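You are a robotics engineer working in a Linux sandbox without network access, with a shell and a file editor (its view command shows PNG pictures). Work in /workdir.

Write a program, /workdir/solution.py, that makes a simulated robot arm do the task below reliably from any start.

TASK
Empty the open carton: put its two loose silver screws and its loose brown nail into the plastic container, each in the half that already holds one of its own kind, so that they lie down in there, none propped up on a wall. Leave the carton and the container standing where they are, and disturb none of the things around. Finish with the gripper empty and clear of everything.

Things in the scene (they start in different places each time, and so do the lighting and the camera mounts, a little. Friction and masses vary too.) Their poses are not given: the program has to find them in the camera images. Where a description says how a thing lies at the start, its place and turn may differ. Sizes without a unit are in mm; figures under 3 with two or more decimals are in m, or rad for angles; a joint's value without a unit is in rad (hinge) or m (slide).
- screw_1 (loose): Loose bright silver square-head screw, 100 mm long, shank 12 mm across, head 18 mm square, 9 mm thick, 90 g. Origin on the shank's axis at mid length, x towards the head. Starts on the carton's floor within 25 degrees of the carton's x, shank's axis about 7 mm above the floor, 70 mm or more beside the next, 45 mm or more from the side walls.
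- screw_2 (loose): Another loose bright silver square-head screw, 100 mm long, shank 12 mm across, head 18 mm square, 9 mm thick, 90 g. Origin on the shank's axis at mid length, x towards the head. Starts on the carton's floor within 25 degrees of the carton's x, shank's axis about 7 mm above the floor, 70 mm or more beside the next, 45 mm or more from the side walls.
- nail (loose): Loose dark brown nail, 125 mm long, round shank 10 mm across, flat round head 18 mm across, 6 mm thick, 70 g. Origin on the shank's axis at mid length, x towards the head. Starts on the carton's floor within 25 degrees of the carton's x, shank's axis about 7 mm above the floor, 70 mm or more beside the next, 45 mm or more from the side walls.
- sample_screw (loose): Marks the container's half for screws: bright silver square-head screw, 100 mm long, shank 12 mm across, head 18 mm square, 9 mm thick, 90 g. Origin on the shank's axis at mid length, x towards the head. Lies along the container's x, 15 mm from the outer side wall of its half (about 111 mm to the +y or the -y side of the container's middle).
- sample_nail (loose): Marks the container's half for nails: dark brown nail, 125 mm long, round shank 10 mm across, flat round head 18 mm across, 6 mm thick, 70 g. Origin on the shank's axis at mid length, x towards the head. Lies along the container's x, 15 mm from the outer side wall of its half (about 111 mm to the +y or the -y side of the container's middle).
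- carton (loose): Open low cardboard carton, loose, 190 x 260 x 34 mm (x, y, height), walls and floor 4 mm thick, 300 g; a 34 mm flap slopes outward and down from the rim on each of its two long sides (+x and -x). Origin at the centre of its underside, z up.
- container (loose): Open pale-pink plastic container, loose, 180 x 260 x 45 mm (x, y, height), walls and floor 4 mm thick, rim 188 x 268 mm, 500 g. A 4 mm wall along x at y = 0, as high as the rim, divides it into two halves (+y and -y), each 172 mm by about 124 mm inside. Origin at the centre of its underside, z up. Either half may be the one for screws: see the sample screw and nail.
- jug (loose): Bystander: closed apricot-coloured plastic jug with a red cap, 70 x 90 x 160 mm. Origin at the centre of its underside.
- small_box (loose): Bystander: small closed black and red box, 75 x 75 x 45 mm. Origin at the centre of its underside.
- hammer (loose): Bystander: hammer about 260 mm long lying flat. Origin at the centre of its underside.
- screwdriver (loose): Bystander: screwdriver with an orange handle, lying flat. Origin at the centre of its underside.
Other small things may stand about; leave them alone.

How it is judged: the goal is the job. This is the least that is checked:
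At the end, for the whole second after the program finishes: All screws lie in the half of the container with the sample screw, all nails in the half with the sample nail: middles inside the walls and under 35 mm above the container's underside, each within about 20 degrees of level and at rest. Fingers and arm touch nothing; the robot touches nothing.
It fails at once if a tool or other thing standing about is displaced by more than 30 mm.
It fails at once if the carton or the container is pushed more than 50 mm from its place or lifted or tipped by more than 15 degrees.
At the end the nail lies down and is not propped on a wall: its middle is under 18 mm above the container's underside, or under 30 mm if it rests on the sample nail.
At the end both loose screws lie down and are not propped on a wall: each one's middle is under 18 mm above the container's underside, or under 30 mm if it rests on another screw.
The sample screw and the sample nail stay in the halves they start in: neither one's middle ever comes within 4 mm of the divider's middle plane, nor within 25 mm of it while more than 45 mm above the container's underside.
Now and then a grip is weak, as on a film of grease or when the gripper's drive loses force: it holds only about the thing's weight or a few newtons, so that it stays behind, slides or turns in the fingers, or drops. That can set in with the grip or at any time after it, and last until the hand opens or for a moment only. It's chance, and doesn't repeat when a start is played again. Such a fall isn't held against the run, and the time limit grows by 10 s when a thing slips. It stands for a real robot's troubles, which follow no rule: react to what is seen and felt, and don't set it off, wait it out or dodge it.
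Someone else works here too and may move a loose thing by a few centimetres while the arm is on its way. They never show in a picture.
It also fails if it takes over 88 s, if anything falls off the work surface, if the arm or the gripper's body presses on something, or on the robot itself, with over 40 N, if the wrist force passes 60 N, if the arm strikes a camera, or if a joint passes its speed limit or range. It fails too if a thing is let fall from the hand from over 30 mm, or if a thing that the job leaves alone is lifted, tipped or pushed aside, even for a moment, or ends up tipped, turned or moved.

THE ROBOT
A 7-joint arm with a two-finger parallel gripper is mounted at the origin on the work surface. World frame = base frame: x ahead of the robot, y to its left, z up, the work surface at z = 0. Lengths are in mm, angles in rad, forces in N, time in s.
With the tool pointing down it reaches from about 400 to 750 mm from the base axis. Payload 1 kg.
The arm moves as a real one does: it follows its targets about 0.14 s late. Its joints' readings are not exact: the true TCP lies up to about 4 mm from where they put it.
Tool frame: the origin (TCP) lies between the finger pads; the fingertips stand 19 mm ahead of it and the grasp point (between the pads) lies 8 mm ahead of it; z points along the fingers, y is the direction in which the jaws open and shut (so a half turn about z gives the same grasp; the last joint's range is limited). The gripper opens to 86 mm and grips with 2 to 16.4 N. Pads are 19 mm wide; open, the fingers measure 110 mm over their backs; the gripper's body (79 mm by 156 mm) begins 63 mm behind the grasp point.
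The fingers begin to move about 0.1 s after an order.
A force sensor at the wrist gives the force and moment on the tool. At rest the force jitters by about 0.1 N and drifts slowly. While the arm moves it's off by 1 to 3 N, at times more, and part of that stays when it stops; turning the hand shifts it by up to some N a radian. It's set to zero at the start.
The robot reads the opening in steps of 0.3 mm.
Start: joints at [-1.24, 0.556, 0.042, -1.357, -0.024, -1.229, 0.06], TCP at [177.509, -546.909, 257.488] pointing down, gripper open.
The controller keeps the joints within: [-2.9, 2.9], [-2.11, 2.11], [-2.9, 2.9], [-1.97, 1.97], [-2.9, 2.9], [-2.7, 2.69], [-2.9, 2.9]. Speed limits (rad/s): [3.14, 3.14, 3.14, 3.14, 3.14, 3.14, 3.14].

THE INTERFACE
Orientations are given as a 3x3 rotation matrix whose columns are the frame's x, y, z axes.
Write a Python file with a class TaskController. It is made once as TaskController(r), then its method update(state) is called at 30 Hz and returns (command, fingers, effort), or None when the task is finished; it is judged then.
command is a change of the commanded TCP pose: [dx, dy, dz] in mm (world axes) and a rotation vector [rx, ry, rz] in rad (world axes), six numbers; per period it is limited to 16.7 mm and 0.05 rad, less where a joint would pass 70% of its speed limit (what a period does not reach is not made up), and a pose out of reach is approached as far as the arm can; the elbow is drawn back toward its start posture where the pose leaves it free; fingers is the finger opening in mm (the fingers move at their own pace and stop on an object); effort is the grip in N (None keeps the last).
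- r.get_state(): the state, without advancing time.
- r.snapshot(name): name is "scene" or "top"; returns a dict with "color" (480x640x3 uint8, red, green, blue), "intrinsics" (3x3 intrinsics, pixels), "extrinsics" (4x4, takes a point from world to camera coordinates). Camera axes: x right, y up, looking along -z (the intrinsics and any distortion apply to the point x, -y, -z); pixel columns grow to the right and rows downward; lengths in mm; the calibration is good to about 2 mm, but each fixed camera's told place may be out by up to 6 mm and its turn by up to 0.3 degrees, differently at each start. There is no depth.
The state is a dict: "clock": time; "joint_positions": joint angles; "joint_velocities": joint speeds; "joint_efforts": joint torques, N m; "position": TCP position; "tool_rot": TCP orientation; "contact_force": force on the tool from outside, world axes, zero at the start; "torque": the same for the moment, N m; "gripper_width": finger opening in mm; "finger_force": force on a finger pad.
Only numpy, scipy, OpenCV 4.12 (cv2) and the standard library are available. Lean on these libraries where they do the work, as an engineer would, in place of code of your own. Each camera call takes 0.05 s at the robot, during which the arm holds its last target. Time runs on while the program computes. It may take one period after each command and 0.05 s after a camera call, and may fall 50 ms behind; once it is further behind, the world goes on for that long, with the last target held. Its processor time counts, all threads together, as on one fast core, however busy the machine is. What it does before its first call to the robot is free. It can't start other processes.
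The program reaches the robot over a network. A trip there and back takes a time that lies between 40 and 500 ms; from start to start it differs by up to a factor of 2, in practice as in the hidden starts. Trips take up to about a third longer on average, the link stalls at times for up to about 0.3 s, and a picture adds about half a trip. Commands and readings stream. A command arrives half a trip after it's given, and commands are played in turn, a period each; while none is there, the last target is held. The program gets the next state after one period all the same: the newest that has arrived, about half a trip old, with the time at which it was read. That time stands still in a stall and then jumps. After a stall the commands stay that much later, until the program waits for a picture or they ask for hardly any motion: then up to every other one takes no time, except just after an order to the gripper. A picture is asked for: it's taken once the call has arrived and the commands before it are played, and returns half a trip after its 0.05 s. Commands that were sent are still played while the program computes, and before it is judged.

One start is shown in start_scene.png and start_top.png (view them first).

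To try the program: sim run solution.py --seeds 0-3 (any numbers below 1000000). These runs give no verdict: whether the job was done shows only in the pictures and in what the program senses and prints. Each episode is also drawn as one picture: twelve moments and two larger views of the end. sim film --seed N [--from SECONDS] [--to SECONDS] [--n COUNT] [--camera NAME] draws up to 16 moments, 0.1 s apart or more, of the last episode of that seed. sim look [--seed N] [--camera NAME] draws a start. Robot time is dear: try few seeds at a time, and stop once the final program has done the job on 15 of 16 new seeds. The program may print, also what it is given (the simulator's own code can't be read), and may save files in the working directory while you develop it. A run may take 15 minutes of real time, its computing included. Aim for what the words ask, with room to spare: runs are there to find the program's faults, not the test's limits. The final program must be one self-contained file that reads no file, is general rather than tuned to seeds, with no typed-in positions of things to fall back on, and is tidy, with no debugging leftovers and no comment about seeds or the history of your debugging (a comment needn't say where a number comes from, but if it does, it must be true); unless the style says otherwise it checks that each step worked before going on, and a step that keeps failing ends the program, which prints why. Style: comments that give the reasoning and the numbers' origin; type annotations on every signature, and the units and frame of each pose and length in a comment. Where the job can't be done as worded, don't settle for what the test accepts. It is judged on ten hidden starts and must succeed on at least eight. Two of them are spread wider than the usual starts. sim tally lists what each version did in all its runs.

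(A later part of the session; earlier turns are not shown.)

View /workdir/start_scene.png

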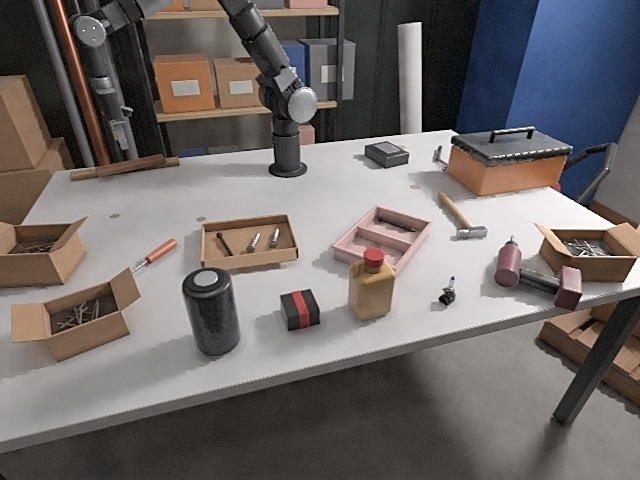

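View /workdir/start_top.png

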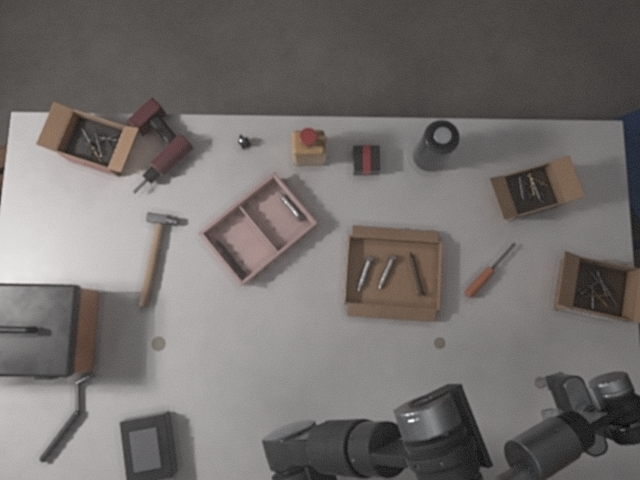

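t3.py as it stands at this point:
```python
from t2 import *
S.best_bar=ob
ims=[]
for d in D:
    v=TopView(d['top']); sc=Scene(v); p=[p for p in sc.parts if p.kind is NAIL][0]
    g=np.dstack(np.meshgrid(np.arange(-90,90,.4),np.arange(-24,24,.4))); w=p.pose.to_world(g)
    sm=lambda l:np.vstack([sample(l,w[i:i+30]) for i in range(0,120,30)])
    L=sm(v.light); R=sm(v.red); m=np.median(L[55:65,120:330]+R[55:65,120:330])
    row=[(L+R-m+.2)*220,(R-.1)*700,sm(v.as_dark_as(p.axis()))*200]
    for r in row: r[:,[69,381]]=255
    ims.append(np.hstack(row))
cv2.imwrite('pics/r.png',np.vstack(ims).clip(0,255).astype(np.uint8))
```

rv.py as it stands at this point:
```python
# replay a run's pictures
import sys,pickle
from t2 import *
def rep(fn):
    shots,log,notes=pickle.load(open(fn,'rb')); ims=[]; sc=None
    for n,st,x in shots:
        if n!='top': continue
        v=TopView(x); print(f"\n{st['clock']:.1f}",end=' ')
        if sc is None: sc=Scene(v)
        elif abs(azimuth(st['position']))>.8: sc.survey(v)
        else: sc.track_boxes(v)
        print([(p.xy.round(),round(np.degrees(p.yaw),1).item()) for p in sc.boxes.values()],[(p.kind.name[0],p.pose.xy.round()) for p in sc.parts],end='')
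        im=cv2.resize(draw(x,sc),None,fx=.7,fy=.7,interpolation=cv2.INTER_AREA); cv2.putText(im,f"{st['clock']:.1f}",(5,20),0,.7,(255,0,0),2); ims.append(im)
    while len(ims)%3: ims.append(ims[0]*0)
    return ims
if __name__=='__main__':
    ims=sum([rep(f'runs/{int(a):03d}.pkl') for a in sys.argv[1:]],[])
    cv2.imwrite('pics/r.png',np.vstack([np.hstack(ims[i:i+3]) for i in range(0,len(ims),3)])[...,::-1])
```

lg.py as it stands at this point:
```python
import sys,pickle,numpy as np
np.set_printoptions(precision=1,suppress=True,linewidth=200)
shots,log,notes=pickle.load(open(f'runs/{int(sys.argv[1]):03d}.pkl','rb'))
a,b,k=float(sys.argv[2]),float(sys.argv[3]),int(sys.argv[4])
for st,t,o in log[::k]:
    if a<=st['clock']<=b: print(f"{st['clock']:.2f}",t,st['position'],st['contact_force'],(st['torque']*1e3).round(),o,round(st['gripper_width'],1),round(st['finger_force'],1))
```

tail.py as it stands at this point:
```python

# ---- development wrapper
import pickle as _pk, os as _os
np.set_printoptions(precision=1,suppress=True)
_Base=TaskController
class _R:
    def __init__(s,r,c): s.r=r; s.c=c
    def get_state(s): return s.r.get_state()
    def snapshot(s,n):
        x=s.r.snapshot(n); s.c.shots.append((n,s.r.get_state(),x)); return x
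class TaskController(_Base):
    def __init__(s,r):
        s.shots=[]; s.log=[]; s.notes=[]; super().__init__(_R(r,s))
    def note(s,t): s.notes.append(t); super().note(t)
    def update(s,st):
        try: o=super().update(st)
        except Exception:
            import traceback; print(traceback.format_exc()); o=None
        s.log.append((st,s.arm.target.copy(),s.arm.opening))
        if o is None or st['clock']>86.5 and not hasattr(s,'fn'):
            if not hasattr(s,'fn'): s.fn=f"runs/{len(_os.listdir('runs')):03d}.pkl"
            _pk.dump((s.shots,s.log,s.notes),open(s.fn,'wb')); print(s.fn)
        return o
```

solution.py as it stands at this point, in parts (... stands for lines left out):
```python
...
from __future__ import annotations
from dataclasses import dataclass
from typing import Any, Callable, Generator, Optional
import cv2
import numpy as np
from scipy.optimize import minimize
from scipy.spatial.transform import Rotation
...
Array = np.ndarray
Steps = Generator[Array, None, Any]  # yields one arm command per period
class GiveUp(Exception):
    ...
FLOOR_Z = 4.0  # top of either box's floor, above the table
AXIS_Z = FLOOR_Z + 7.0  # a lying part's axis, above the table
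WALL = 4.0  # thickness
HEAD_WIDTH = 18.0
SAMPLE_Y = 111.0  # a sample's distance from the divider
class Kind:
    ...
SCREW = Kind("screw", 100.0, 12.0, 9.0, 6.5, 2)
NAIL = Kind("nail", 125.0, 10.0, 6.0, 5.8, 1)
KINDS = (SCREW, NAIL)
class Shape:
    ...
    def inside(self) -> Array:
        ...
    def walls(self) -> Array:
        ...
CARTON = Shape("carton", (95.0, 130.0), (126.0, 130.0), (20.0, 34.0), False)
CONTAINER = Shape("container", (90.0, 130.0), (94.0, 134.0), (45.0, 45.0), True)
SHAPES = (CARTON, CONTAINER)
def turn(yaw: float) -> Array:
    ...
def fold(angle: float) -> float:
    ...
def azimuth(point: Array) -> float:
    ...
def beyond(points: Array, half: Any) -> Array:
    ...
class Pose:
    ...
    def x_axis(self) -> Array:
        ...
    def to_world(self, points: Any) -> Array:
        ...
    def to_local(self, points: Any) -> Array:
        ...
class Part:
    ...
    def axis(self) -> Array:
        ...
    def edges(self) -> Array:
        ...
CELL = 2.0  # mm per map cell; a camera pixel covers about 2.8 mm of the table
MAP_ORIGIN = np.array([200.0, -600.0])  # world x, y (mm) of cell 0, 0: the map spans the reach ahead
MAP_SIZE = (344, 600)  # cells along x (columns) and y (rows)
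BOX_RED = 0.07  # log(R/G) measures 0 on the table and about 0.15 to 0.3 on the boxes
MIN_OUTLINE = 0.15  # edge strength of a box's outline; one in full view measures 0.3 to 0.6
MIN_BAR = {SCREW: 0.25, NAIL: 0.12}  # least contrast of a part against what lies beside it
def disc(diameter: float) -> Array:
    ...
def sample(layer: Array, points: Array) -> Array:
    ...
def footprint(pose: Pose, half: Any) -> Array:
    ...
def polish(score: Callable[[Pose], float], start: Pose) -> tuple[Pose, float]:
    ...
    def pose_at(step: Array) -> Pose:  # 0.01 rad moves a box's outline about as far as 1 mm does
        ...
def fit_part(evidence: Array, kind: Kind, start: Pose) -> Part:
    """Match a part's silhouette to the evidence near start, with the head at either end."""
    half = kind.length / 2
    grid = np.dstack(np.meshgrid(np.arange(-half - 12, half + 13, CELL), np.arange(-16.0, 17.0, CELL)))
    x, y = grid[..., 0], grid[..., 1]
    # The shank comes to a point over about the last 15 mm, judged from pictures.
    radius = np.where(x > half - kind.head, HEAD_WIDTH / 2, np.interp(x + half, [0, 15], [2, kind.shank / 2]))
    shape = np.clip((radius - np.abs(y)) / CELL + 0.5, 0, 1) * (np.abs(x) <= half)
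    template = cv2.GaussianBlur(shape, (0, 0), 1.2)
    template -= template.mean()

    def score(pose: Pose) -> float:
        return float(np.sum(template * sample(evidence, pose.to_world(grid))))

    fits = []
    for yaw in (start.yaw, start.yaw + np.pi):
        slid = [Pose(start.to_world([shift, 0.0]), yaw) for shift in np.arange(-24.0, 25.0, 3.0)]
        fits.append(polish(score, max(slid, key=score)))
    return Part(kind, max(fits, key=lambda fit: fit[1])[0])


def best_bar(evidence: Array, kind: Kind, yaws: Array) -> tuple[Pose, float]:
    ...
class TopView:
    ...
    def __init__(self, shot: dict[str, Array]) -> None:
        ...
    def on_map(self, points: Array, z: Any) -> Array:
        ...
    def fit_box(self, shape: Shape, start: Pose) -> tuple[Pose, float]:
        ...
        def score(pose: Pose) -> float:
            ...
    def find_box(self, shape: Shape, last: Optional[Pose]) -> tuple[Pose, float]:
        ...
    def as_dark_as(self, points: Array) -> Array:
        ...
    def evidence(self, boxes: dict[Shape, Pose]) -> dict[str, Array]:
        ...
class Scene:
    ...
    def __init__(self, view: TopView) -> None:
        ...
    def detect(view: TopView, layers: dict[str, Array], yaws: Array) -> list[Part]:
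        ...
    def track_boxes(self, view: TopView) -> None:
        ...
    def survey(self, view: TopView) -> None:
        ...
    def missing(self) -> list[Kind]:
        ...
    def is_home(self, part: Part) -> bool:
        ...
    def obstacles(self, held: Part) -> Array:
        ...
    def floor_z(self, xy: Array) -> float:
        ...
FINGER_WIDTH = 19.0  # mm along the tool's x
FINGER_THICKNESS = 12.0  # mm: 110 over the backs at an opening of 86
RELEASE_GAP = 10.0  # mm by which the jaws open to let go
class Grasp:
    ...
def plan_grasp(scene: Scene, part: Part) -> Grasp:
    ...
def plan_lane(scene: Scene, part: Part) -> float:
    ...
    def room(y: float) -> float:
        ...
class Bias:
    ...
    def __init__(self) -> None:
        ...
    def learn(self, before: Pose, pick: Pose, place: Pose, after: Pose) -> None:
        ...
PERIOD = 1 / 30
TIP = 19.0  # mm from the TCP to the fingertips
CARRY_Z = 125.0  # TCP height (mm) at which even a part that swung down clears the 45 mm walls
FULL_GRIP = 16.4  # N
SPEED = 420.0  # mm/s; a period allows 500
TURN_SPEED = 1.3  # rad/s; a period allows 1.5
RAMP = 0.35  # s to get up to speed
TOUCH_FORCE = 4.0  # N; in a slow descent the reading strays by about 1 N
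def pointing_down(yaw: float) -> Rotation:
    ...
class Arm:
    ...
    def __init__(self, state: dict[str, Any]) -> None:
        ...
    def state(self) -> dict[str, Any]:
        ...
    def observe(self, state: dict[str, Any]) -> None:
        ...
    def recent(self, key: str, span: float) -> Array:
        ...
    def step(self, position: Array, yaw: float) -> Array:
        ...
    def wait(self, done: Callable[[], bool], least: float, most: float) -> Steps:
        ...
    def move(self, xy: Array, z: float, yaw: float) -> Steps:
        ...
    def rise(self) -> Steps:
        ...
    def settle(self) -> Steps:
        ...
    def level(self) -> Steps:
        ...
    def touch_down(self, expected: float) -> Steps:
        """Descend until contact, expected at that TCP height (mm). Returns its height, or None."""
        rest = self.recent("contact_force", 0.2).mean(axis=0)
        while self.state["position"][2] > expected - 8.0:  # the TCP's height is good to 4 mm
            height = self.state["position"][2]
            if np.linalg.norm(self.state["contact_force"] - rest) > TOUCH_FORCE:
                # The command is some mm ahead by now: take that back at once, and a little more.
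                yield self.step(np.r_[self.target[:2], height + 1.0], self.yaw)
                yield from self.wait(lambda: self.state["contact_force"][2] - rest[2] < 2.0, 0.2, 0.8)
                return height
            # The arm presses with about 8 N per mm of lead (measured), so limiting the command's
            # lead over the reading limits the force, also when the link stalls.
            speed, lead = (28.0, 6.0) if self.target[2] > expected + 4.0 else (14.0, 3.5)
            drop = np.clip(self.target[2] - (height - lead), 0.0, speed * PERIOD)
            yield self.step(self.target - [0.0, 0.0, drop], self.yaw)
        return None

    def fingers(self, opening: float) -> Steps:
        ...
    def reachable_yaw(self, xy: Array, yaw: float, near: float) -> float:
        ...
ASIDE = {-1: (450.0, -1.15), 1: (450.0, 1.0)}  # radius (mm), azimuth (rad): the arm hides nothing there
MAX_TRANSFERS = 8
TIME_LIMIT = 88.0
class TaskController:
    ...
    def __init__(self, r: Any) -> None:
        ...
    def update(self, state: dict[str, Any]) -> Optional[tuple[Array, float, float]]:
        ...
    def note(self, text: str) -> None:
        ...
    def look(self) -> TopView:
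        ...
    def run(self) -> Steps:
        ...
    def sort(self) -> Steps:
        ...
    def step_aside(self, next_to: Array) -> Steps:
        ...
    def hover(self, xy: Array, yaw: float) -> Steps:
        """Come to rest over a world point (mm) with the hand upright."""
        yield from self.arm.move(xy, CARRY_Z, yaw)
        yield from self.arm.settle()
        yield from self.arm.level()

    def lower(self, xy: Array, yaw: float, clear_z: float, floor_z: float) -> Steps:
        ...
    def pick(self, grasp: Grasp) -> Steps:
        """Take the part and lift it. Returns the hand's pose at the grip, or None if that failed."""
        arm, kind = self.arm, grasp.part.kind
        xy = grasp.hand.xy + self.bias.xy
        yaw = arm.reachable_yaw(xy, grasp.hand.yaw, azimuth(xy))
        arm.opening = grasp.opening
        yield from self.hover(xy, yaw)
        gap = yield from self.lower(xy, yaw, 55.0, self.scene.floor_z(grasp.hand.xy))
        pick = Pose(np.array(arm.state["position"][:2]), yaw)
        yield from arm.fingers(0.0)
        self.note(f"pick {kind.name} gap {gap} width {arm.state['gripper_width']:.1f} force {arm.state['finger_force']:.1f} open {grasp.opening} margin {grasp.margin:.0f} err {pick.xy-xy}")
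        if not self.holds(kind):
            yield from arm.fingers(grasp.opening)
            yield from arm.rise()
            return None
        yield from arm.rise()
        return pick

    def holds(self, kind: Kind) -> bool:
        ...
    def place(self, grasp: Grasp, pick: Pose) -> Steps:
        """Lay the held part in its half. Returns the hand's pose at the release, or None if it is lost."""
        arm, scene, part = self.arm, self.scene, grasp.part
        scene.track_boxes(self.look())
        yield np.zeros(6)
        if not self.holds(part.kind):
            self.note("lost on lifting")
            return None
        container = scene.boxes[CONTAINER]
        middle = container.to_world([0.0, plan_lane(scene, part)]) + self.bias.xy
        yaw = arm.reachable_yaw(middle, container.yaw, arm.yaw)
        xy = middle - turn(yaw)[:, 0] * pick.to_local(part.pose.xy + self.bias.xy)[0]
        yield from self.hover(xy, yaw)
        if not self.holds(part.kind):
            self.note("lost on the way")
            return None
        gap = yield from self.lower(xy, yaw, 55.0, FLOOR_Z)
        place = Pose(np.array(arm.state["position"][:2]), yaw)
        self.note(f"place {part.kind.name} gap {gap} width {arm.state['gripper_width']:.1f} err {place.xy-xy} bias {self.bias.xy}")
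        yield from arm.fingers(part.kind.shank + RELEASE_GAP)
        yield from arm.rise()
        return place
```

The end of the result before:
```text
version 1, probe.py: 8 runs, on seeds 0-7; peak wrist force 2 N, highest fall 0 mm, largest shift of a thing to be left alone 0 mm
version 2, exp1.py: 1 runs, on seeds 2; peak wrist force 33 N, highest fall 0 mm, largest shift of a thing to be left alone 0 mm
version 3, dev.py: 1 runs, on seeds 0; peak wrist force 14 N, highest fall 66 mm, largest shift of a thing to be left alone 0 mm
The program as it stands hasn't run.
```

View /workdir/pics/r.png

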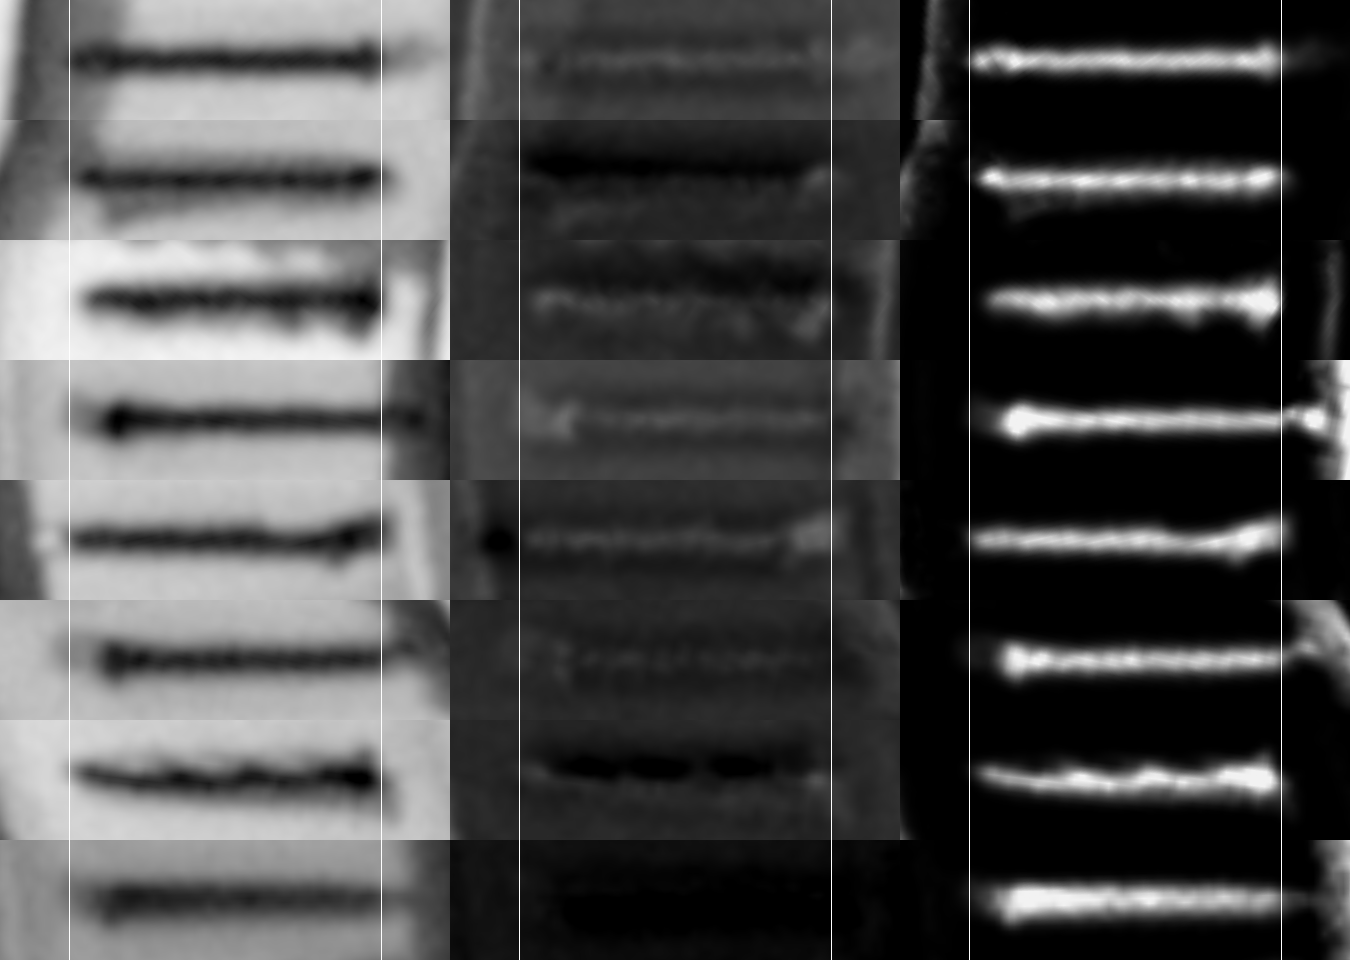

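```bash
cd /workdir; python3 - <<'E'
s=open('solution.py').read()
s=s.replace("    template -= template.mean()\n","    template -= template.mean(axis=0)  # across the part only: a wall's shadow at its end must not repel it\n")
open('solution.py','w').write(s)
E
python3 t3.py; cp pics/r.png pics/r2.png; python3 t2.py
```

View /workdir/pics/r2.png

```text
screw:0.56 screw:0.54 nail:0.48 screw:0.55 screw:0.54 nail:0.49 0.18 0.13 0.07 [(45.0, 15), (39.0, 14), (43.0, 16)] [69.0, 69.0, -54.0] [0.3, 0.5, 0.3]
screw:0.65 screw:0.63 nail:0.35 screw:0.65 screw:0.63 nail:0.34 0.18 0.15 0.06 [(45.0, 16), (42.0, 15), (58.0, 23)] [-69.0, -69.0, 54.0] [0.1, 0.1, 0.4]
screw:0.71 screw:0.68 nail:0.48 screw:0.71 screw:0.65 nail:0.48 0.19 0.13 0.08 [(45.0, 15), (45.0, 16), (43.0, 16)] [-69.0, -69.0, 54.0] [0.2, 0.1, 0.2]
screw:0.61 screw:0.50 nail:0.48 screw:0.59 screw:0.52 nail:0.50 0.17 0.13 0.05 [(42.0, 15), (51.0, 20), (46.0, 18)] [-69.0, -69.0, 54.0] [0.1, 0.1, 0.8]
screw:0.60 screw:0.50 nail:0.56 screw:0.59 screw:0.50 nail:0.55 0.18 0.13 0.07 [(48.0, 18), (51.0, 20), (37.0, 12)] [-69.0, -69.0, 54.0] [0.1, 0.2, 0.6]
screw:0.64 screw:0.57 nail:0.46 screw:0.65 screw:0.57 nail:0.46 0.17 0.14 0.07 [(45.0, 16), (33.0, 10), (40.0, 15)] [69.0, 69.0, -54.0] [0.1, 0.4, 0.3]
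screw:0.66 screw:0.58 nail:0.45 screw:0.65 screw:0.59 nail:0.46 0.18 0.13 0.05 [(42.0, 14), (54.0, 21), (52.0, 20)] [69.0, 69.0, -54.0] [0.3, 0.3, 0.5]
screw:0.62 screw:0.62 nail:0.33 screw:0.62 screw:0.61 nail:0.34 0.17 0.15 0.07 [(48.0, 17), (45.0, 16), (43.0, 16)] [-69.0, -69.0, 54.0] [0.6, 0.1, 1.1]
```

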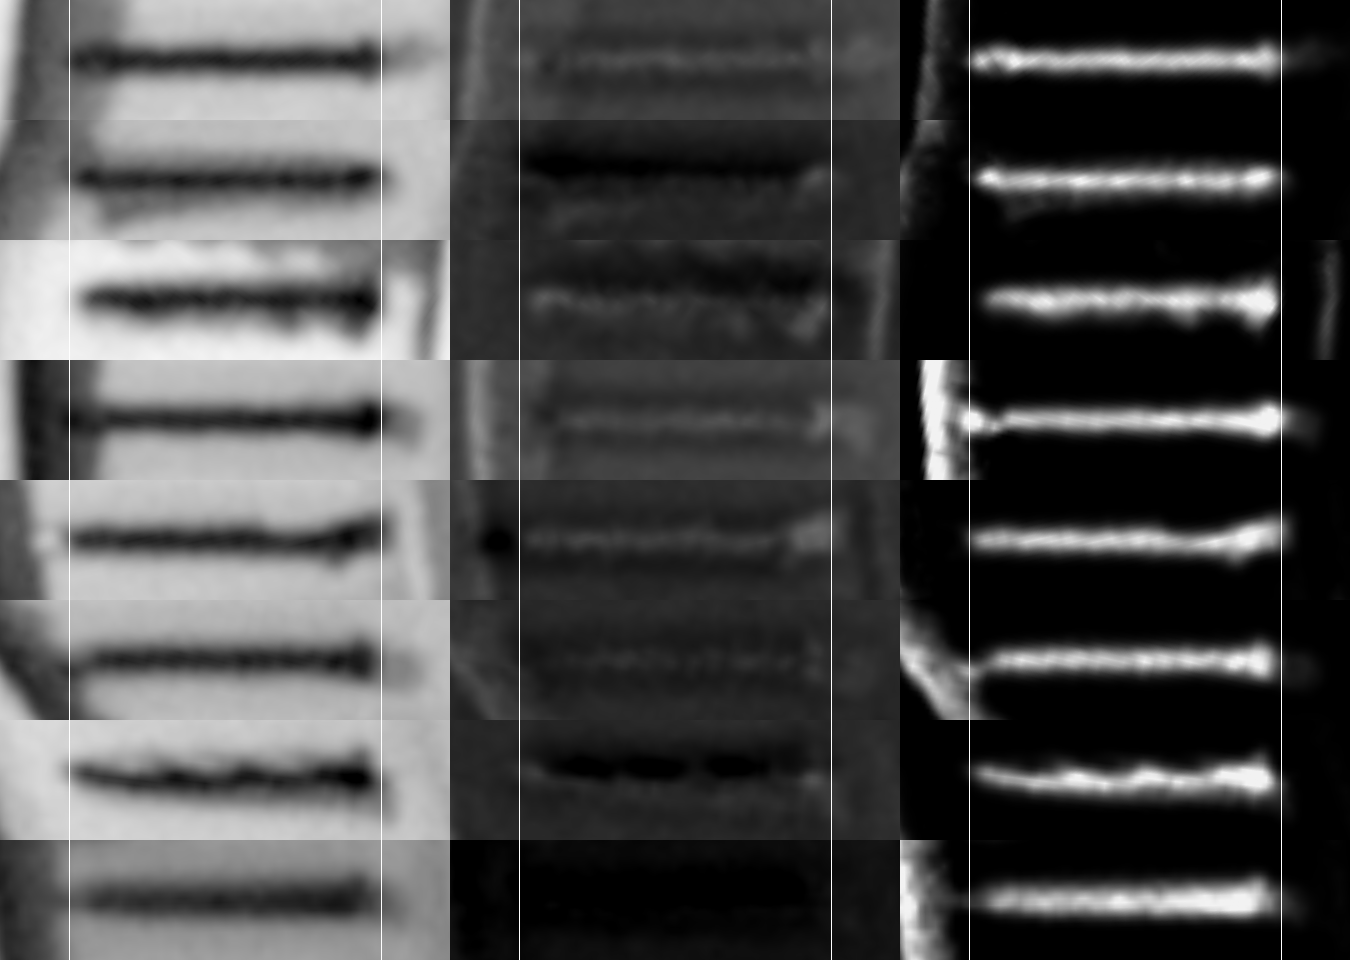

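```bash
cd /workdir; python3 - <<'E'
s=open('solution.py').read()
s=s.replace('''        yield from self.arm.move(xy, CARRY_Z, yaw)
        yield from self.arm.settle()
''','''        yield from self.arm.move(xy, CARRY_Z, yaw)
        self.scene.track_boxes(self.look())
        yield from self.arm.settle()
''')
s=s.replace("yaw = arm.reachable_yaw(xy, grasp.hand.yaw, azimuth(xy))","yaw = arm.reachable_yaw(xy, grasp.hand.yaw, (arm.yaw + azimuth(xy)) / 2)")
s=s.replace("gap = yield from self.lower(xy, yaw, 55.0, self.scene.floor_z","gap = yield from self.lower(xy, yaw, 41.0, self.scene.floor_z").replace("self.lower(xy, yaw, 55.0, FLOOR_Z)","self.lower(xy, yaw, 52.0, FLOOR_Z)")
s=s.replace("(28.0, 6.0) if","(34.0, 7.0) if")
open('solution.py','w').write(s)
s=open('tail.py').read()
s=s.replace("x)); return x","x))\n        if SCENE_TOO and n=='top': s.snapshot('scene')\n        return x").replace("_Base=TaskController","_Base=TaskController\nSCENE_TOO=True")
open('tail.py','w').write(s)
E
cat solution.py tail.py > dev.py; sim run dev.py --seeds 1-4
```

```text
seed 1: ran (50.61 s, 1.02 s of it while the program computed)
  peaks (forces smoothed over 0.04 s; joint_speed as a share of its limit): {'wrist_N': 12.74, 'joint_speed': 0.38}
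  printed:
    [  6.6 s] pick nail gap 2.131378061703998 width 9.3 force 16.4 open 43.0 margin 16 err [ 0.6 -0.2]
    [ 13.4 s] place nail gap 3.3171239200115217 width 9.3 err [0.4 0.1] bias [0. 0.]
    [ 23.1 s] pick screw gap 2.2417821264578457 width 11.4 force 16.5 open 60.0 margin 24 err [0.4 1. ]
    [ 29.1 s] place screw gap 5.295325898559742 width 11.4 err [0.1 0.3] bias [ 2.6 -9.3]
    [ 39.0 s] pick screw gap 2.5168245904530373 width 11.4 force 18.5 open 39.0 margin 14 err [-0.  -0.5]
    [ 45.7 s] place screw gap 1.640839102983346 width 11.4 err [2.  0.6] bias [ 2.2 -9.4]
    [ 48.8 s] done: both screws and the nail lie in their halves
    runs/002.pkl
seed 2: ran (53.61 s, 0.75 s of it while the program computed)
  peaks (forces smoothed over 0.04 s; joint_speed as a share of its limit): {'wrist_N': 10.88, 'joint_speed': 0.3}
  printed:
    [  7.5 s] pick screw gap 2.120868780305752 width 11.4 force 16.3 open 45.0 margin 16 err [-0.4 -0.1]
    [ 13.8 s] place screw gap 3.032402511475361 width 11.4 err [ 0.7 -0. ] bias [0. 0.]
    [ 23.9 s] pick screw gap 2.1081255910743515 width 11.4 force 22.0 open 60.0 margin 24 err [ 0.2 -0.2]
    [ 30.4 s] place screw gap 4.269650343807825 width 11.4 err [-0.2 -1.4] bias [-1.4 -3.8]
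    [ 41.3 s] pick nail gap 2.360893772455263 width 9.3 force 19.8 open 43.0 margin 16 err [ 0.7 -0.9]
    [ 48.1 s] place nail gap 2.2290214214595885 width 9.3 err [ 0.  -0.4] bias [-1.4 -3.8]
    [ 51.9 s] done: both screws and the nail lie in their halves
    runs/003.pkl
seed 3: ran (54.06 s, 1.07 s of it while the program computed)
  peaks (forces smoothed over 0.04 s; joint_speed as a share of its limit): {'wrist_N': 19.63, 'joint_speed': 0.58}
  printed:
    [  6.9 s] pick nail gap 1.9911865242710398 width 9.3 force 16.4 open 58.0 margin 23 err [ 0.5 -0.2]
    [ 13.1 s] place nail gap 3.1343127510328763 width 9.3 err [-0.2 -0.1] bias [0. 0.]
    [ 23.2 s] pick screw gap 2.3190473165701597 width 11.4 force 16.4 open 45.0 margin 16 err [-1.2 -0.3]
    [ 30.8 s] place screw gap 3.6314170890067956 width 11.4 err [1.3 0.5] bias [3.1 4. ]
    [ 41.0 s] pick screw gap 1.728900610931948 width 11.4 force 16.4 open 42.0 margin 15 err [-0.3 -0.4]
    [ 48.5 s] place screw gap 3.2446031418227363 width 11.4 err [1.4 0.3] bias [3.3 2.9]
    [ 52.2 s] done: both screws and the nail lie in their halves
    runs/001.pkl
seed 4: ran (65.09 s, 1.04 s of it while the program computed)
  peaks (forces smoothed over 0.04 s; joint_speed as a share of its limit): {'wrist_N': 17.08, 'joint_speed': 0.54}
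  printed:
    [  9.5 s] pick screw gap 2.0110944260708337 width 11.4 force 16.4 open 51.0 margin 20 err [0.2 0.4]
    [ 17.2 s] place screw gap 3.847928004276312 width 11.4 err [ 0.9 -0.7] bias [0. 0.]
    [ 26.8 s] pick screw gap 2.3304574045532824 width 11.4 force 16.4 open 60.0 margin 24 err [0.5 0.5]
    [ 27.8 s] lost on lifting
    [ 35.2 s] pick screw gap 2.2306538702133736 width 11.4 force 16.7 open 60.0 margin 24 err [ 0.7 -0.5]
    [ 42.7 s] place screw gap 1.745506746017572 width 11.4 err [0.6 0.3] bias [ 5.  -2.4]
    [ 52.4 s] pick nail gap 2.589965955729568 width 9.3 force 16.4 open 37.0 margin 13 err [0.4 0.3]
    [ 59.8 s] place nail gap 2.800981424832763 width 9.3 err [ 0.8 -0.2] bias [ 4.9 -1.9]
    [ 63.3 s] done: both screws and the nail lie in their halves
    runs/004.pkl
seed 1 drawn, picture: /workdir/pics/film_14_1.png
seed 2 drawn, picture: /workdir/pics/film_14_2.png
seed 3 drawn, picture: /workdir/pics/film_14_3.png
seed 4 drawn, picture: /workdir/pics/film_14_4.png
4 run
```

```bash
cd /workdir; python3 rv.py 2 4; echo; python3 lg.py 4 26 28.5 2;  python3 lg.py 2 27.5 30 2
```

View /workdir/pics/r.png

```text

0.1 screw:0.56 screw:0.54 nail:0.48 [(array([ 585., -244.]), 38.1), (array([515., 141.]), 175.0)] [('s', array([ 582., -248.])), ('s', array([ 635., -308.])), ('n', array([ 559., -195.]))]
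2.4 [(array([ 585., -244.]), 38.0), (array([515., 141.]), 175.0)] [('s', array([ 582., -248.])), ('s', array([ 635., -308.])), ('n', array([ 559., -195.]))]
7.3 [(array([ 586., -245.]), 38.0), (array([518., 141.]), 176.6)] [('s', array([ 582., -248.])), ('s', array([ 635., -308.])), ('n', array([ 559., -195.]))]
9.1 [(array([ 586., -244.]), 38.1), (array([515., 139.]), 174.8)] [('s', array([ 582., -248.])), ('s', array([ 635., -308.])), ('n', array([ 559., -195.]))]
16.9 screw:0.55 screw:0.54 nail:0.54 [(array([ 586., -244.]), 38.1), (array([515., 142.]), 175.0)] [('s', array([ 582., -248.])), ('s', array([ 635., -308.])), ('n', array([512., 204.]))]
18.9 [(array([ 585., -243.]), 37.8), (array([515., 142.]), 175.0)] [('s', array([ 582., -248.])), ('s', array([ 635., -308.])), ('n', array([512., 204.]))]
23.8 [(array([ 585., -244.]), 37.8), (array([516., 144.]), 174.8)] [('s', array([ 582., -248.])), ('s', array([ 635., -308.])), ('n', array([512., 204.]))]
25.4 [(array([ 585., -244.]), 38.1), (array([518., 142.]), 174.9)] [('s', array([ 582., -248.])), ('s', array([ 635., -308.])), ('n', array([512., 204.]))]
32.2 screw:0.55 screw:0.43 nail:0.54 [(array([ 585., -244.]), 38.1), (array([515., 141.]), 175.1)] [('s', array([ 635., -307.])), ('s', array([510.,  76.])), ('n', array([512., 204.]))]
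34.3 [(array([ 585., -243.]), 38.1), (array([515., 141.]), 174.8)] [('s', array([ 635., -307.])), ('s', array([510.,  76.])), ('n', array([512., 204.]))]
39.8 [(array([ 585., -243.]), 37.5), (array([515., 141.]), 174.8)] [('s', array([ 635., -307.])), ('s', array([510.,  76.])), ('n', array([512., 204.]))]
41.7 [(array([ 586., -244.]), 38.0), (array([517., 141.]), 173.7)] [('s', array([ 635., -307.])), ('s', array([510.,  76.])), ('n', array([512., 204.]))]
49.0 screw:0.48 screw:0.46 nail:0.54 [(array([ 585., -244.]), 38.1), (array([515., 142.]), 174.8)] [('s', array([514., 112.])), ('s', array([510.,  76.])), ('n', array([512., 205.]))]
0.1 screw:0.60 screw:0.50 nail:0.56 [(array([560., 254.]), 93.4), (array([ 502., -223.]), 156.3)] [('s', array([555., 284.])), ('s', array([494., 250.])), ('n', array([642., 245.]))]
3.4 [(array([560., 254.]), 93.8), (array([ 502., -222.]), 156.0)] [('s', array([555., 284.])), ('s', array([494., 250.])), ('n', array([642., 245.]))]
10.4 [(array([560., 254.]), 93.6), (array([ 502., -222.]), 156.1)] [('s', array([555., 284.])), ('s', array([494., 250.])), ('n', array([642., 245.]))]
12.6 [(array([560., 254.]), 93.5), (array([ 500., -224.]), 156.4)] [('s', array([555., 284.])), ('s', array([494., 250.])), ('n', array([642., 245.]))]
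20.5 screw:0.59 screw:0.50 nail:0.55 [(array([560., 254.]), 93.4), (array([ 502., -223.]), 156.4)] [('s', array([555., 284.])), ('s', array([ 522., -157.])), ('n', array([642., 245.]))]
22.5 [(array([560., 254.]), 93.3), (array([ 502., -222.]), 156.1)] [('s', array([555., 284.])), ('s', array([ 522., -157.])), ('n', array([642., 245.]))]
27.5 [(array([560., 254.]), 93.4), (array([ 502., -222.]), 156.2)] [('s', array([555., 284.])), ('s', array([ 522., -157.])), ('n', array([642., 245.]))]
29.2 screw:0.58 screw:0.50 nail:0.56 [(array([560., 255.]), 93.4), (array([ 502., -224.]), 156.3)] [('s', array([551., 283.])), ('s', array([ 522., -157.])), ('n', array([642., 245.]))]
30.9 [(array([560., 255.]), 93.6), (array([ 502., -222.]), 156.0)] [('s', array([551., 283.])), ('s', array([ 522., -157.])), ('n', array([642., 245.]))]
35.9 [(array([559., 254.]), 93.4), (array([ 502., -222.]), 156.1)] [('s', array([551., 283.])), ('s', array([ 522., -157.])), ('n', array([642., 245.]))]
38.4 [(array([560., 254.]), 93.9), (array([ 500., -223.]), 157.0)] [('s', array([551., 283.])), ('s', array([ 522., -157.])), ('n', array([642., 245.]))]
46.1 screw:0.48 screw:0.42 nail:0.56 [(array([559., 254.]), 93.8), (array([ 502., -223.]), 156.3)] [('s', array([ 522., -157.])), ('s', array([ 516., -195.])), ('n', array([641., 245.]))]
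48.1 [(array([560., 254.]), 93.8), (array([ 501., -222.]), 156.3)] [('s', array([ 522., -157.])), ('s', array([ 516., -195.])), ('n', array([641., 245.]))]
53.1 [(array([559., 255.]), 93.7), (array([ 501., -222.]), 156.4)] [('s', array([ 522., -157.])), ('s', array([ 516., -195.])), ('n', array([641., 245.]))]
55.5 [(array([559., 254.]), 93.8), (array([ 501., -222.]), 155.9)] [('s', array([ 522., -157.])), ('s', array([ 516., -195.])), ('n', array([641., 245.]))]
63.4 screw:0.48 screw:0.42 nail:0.52 [(array([559., 254.]), 93.6), (array([ 502., -223.]), 156.1)] [('s', array([ 523., -158.])), ('s', array([ 516., -194.])), ('n', array([ 494., -280.]))]
26.00 [560.7 275.5  26.3] [561.2 276.   25.3] [2.6 1.9 5.4] [26. 49. 52.] 60.0 60.0 2.0
26.07 [560.7 275.5  26.3] [561.2 276.   25.4] [3.4 2.  3.9] [33.  4. 44.] 60.0 60.0 1.4
26.13 [560.7 275.5  26.3] [561.2 275.9  25.4] [3.7 2.2 2.9] [ 49. -61.  46.] 60.0 60.0 0.9
26.20 [560.7 275.5  26.3] [561.2 276.   25.4] [4.3 2.1 1.7] [  58. -123.   39.] 0.0 60.0 0.3
26.27 [560.7 275.5  26.3] [561.1 276.   25.5] [4.5 2.3 1.1] [  93. -127.   52.] 0.0 60.0 0.0
26.33 [560.7 275.5  26.3] [560.9 276.   25.7] [3.9 2.2 0.7] [  98. -111.   65.] 0.0 60.0 0.0
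26.40 [560.7 275.5  26.3] [561.  276.1  26. ] [3.8 2.1 0.8] [ 122. -115.   46.] 0.0 54.9 0.0
26.47 [560.7 275.5  26.3] [561.  276.   26.2] [3.8 2.3 0.8] [  95. -104.   51.] 0.0 44.7 0.0
26.53 [560.7 275.5  26.3] [561.1 276.   26.4] [3.9 2.1 0.7] [  96. -105.   44.] 0.0 33.0 0.0
26.60 [560.7 275.5  26.3] [561.1 276.   26.6] [4.  2.2 1. ] [  89. -113.   48.] 0.0 21.0 0.0
26.67 [560.7 275.5  26.3] [561.1 276.   26.7] [3.9 2.3 0.4] [  82. -109.   58.] 0.0 11.4 16.4
26.73 [560.7 275.5  26.3] [561.1 276.   26.8] [3.7 2.2 0.3] [  98. -110.   51.] 0.0 11.4 16.4
26.80 [560.7 275.5  27.5] [561.1 276.   26.9] [3.8 2.3 0.2] [ 101. -113.   54.] 0.0 11.4 16.4
26.87 [560.7 275.5  33.6] [561.2 276.   27. ] [3.8 2.5 0.3] [  99. -105.   61.] 0.0 11.7 10.3
26.93 [560.7 275.5  44.6] [561.2 276.1  26.8] [3.6 2.6 1.3] [103. -67.  57.] 0.0 11.7 9.0
27.00 [560.7 275.5  60.4] [560.8 275.8  27. ] [4.5 2.7 0.2] [ 109. -133.   64.] 0.0 11.7 8.9
27.07 [560.7 275.5  81.1] [559.2 275.1  27.3] [ 4.4  2.8 -0.4] [ 106. -165.   59.] 0.0 11.7 8.9
27.13 [560.7 275.5  99.4] [556.4 274.   31.9] [ 3.1  2.7 -2.6] [ 81. -60.  53.] 0.0 11.7 8.9
27.20 [560.7 275.5 112.8] [557.3 274.   45.7] [ 4.2  3.1 -0.5] [  83. -111.   54.] 0.0 7.2 0.0
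27.27 [560.7 275.5 121.3] [559.6 274.7  65. ] [4.1 2.6 1.5] [ 119. -148.   50.] 0.0 1.8 0.0
27.33 [560.7 275.5 125. ] [560.7 274.8  84.5] [4.9 2.4 0.7] [  99. -105.   49.] 0.0 0.6 0.0
27.77 [559.7 276.2 125. ] [560.4 274.2 123.3] [4.1 1.7 0.7] [  76. -121.   57.] 0.0 0.6 0.0
27.84 [554.7 279.9 125. ] [560.2 274.9 123.6] [4.1 1.6 1.3] [  80. -116.   62.] 0.0 0.6 0.0
27.91 [545.7 286.3 125. ] [560.3 275.8 124. ] [4.  2.5 1.3] [ 111. -113.   49.] 0.0 0.6 0.0
27.98 [532.5 295.1 125. ] [560.2 275.9 124.5] [3.9 2.  0.6] [  90. -101.   53.] 0.0 0.6 0.0
28.04 [515.1 306.  125. ] [560.1 277.  125.8] [4.9 1.2 0.6] [   9. -195.   53.] 0.0 0.6 0.0
28.11 [493.4 318.5 125. ] [554.4 282.8 126.6] [6.1 2.2 1. ] [  46. -237.   68.] 0.0 0.6 0.0
28.18 [470.5 330.2 125. ] [541.6 292.  125.8] [3.8 2.3 0.9] [  50. -159.   56.] 0.0 0.6 0.0
28.24 [447.4 340.6 125. ] [526.1 302.7 125.5] [4.3 2.7 1.2] [  84. -163.   51.] 0.0 0.6 0.0
28.31 [424.2 349.8 125. ] [507.8 313.9 125.9] [5.7 0.3 1.9] [  50. -192.   65.] 0.0 0.6 0.0
28.38 [401.  357.7 125. ] [485.9 326.6 126.3] [4.9 1.4 1.1] [  90. -151.   66.] 0.0 0.6 0.0
28.44 [377.8 364.3 125. ] [462.4 339.2 126.5] [5.2 4.  0.9] [ 131. -114.   53.] 0.0 0.6 0.0
27.55 [506.2  66.1  40.8] [505.8  66.5  47.8] [1.4 2.9 0.2] [31. -9. 58.] 0.0 11.4 16.4
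27.62 [506.2  66.1  38.8] [505.9  66.5  45.8] [1.3 3.3 0.6] [ 27. -12.  64.] 0.0 11.4 16.4
27.68 [506.2  66.1  36.7] [506.   66.6  43.7] [1.3 2.8 0.8] [ 27. -26.  50.] 0.0 11.4 16.4
27.75 [506.2  66.1  34.4] [505.9  66.5  41.4] [0.8 3.6 0.3] [ 33. -14.  68.] 0.0 11.4 16.4
27.82 [506.2  66.1  32.3] [505.9  66.5  39.3] [1.  3.2 0.4] [ 24. -18.  57.] 0.0 11.4 16.4
27.88 [506.2  66.1  30.3] [506.   66.5  37.3] [ 1.4  3.2 -0. ] [ 27. -12.  62.] 0.0 11.4 16.4
27.95 [506.2  66.1  28.1] [506.   66.6  35.1] [1.1 3.1 0. ] [ 28. -20.  69.] 0.0 11.4 16.4
28.02 [506.2  66.1  27. ] [505.9  66.5  32.9] [1.4 3.2 0.5] [ 34. -18.  59.] 0.0 11.4 16.4
28.08 [506.2  66.1  27. ] [505.9  66.5  30.8] [1.7 3.3 0.3] [ 31. -16.  61.] 0.0 11.4 16.4
28.15 [506.2  66.1  26. ] [506.1  66.5  28.8] [1.6 3.7 2.8] [55. 73. 69.] 0.0 11.4 16.4
28.22 [506.2  66.1  29.3] [506.3  66.4  27.9] [1.1 3.9 4.6] [101. 219.  67.] 0.0 11.4 16.4
28.28 [506.2  66.1  29.3] [506.3  66.4  27.8] [0.5 3.5 8.2] [143. 371.  65.] 0.0 11.4 16.4
28.35 [506.2  66.1  29.3] [506.3  66.4  27.8] [0.1 3.6 9.3] [153. 451.  53.] 0.0 11.4 16.4
28.42 [506.2  66.1  29.3] [506.3  66.4  27.8] [0.  3.4 9.4] [122. 448.  64.] 0.0 11.4 16.4
28.48 [506.2  66.1  29.3] [506.3  66.4  27.8] [-0.   3.4  9.3] [149. 463.  49.] 0.0 11.4 16.4
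28.55 [506.2  66.1  29.3] [506.3  66.4  27.8] [0.1 3.3 8.8] [143. 406.  51.] 0.0 11.4 16.4
28.62 [506.2  66.1  29.3] [506.3  66.4  27.8] [0.4 3.5 8.9] [140. 392.  54.] 0.0 11.4 16.4
28.68 [506.2  66.1  29.3] [506.3  66.4  27.8] [0.3 3.6 8.7] [145. 374.  64.] 0.0 11.4 16.4
28.75 [506.2  66.1  29.3] [506.3  66.4  27.8] [0.5 3.4 8.9] [129. 388.  48.] 0.0 11.4 16.4
28.82 [506.2  66.1  29.3] [506.3  66.4  27.8] [0.3 2.9 9. ] [  9. 389.  58.] 0.0 11.4 16.4
28.88 [506.2  66.1  29.3] [506.3  66.4  27.8] [0.1 3.2 9.4] [ 99. 410.  57.] 0.0 11.4 16.4
28.95 [506.2  66.1  29.3] [506.3  66.4  27.8] [0.2 3.3 9.6] [ 55. 422.  62.] 0.0 11.4 16.4
29.02 [506.2  66.1  29.3] [506.3  66.4  27.8] [0.1 3.3 9.8] [ 78. 437.  75.] 0.0 11.4 16.4
29.08 [506.2  66.1  29.3] [506.3  66.4  27.8] [ 0.2  3.2 10. ] [ 74. 423.  54.] 22.0 11.4 16.4
29.15 [506.2  66.1  29.3] [506.3  66.4  27.8] [0.2 3.4 9.9] [ 56. 443.  69.] 22.0 11.4 16.4
29.22 [506.2  66.1  29.3] [506.3  66.4  27.8] [ 0.   3.3 10.3] [ 60. 449.  66.] 22.0 11.4 16.4
29.28 [506.2  66.1  29.3] [506.2  66.8  26.5] [0.8 3.4 1.2] [24.  7. 50.] 22.0 16.5 0.0
29.35 [506.2  66.1  29.3] [504.6  67.1  26.1] [0.5 2.8 0.8] [19. 25. 63.] 22.0 20.7 0.0
29.42 [506.2  66.1  29.3] [505.9  67.   26.6] [2.1 3.5 1.2] [ 32. -55.  57.] 22.0 21.6 0.0
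29.48 [506.2  66.1  29.3] [504.4  66.4  26.1] [0.6 3.3 1. ] [ 8. 29. 76.] 22.0 21.9 0.0
29.55 [506.2  66.1  30.5] [505.3  66.5  26.5] [2.1 3.5 1.3] [ 28. -57.  69.] 22.0 21.9 0.0
29.62 [506.2  66.1  36.4] [504.9  66.6  26.4] [1.3 2.9 1. ] [ 9.  2. 61.] 22.0 21.9 0.0
29.68 [506.2  66.1  47. ] [504.9  66.7  26.6] [1.5 3.4 0.6] [ 26. -23.  69.] 22.0 21.9 0.0
29.75 [506.2  66.1  62.4] [505.1  66.6  27.9] [1.5 3.1 0.8] [ 26. -47.  58.] 22.0 21.9 0.0
29.82 [506.2  66.1  82.5] [503.6  66.5  31.2] [ 0.9  3.2 -0.2] [ 15. -16.  54.] 22.0 21.9 0.0
29.88 [506.2  66.1 100.2] [502.5  66.6  38.8] [1.9 3.3 0. ] [ 24. -37.  64.] 22.0 21.9 0.0
29.95 [506.2  66.1 113.2] [500.8  66.7  50.6] [ 1.9  3.1 -0.5] [16. 16. 65.] 22.0 21.9 0.0
```

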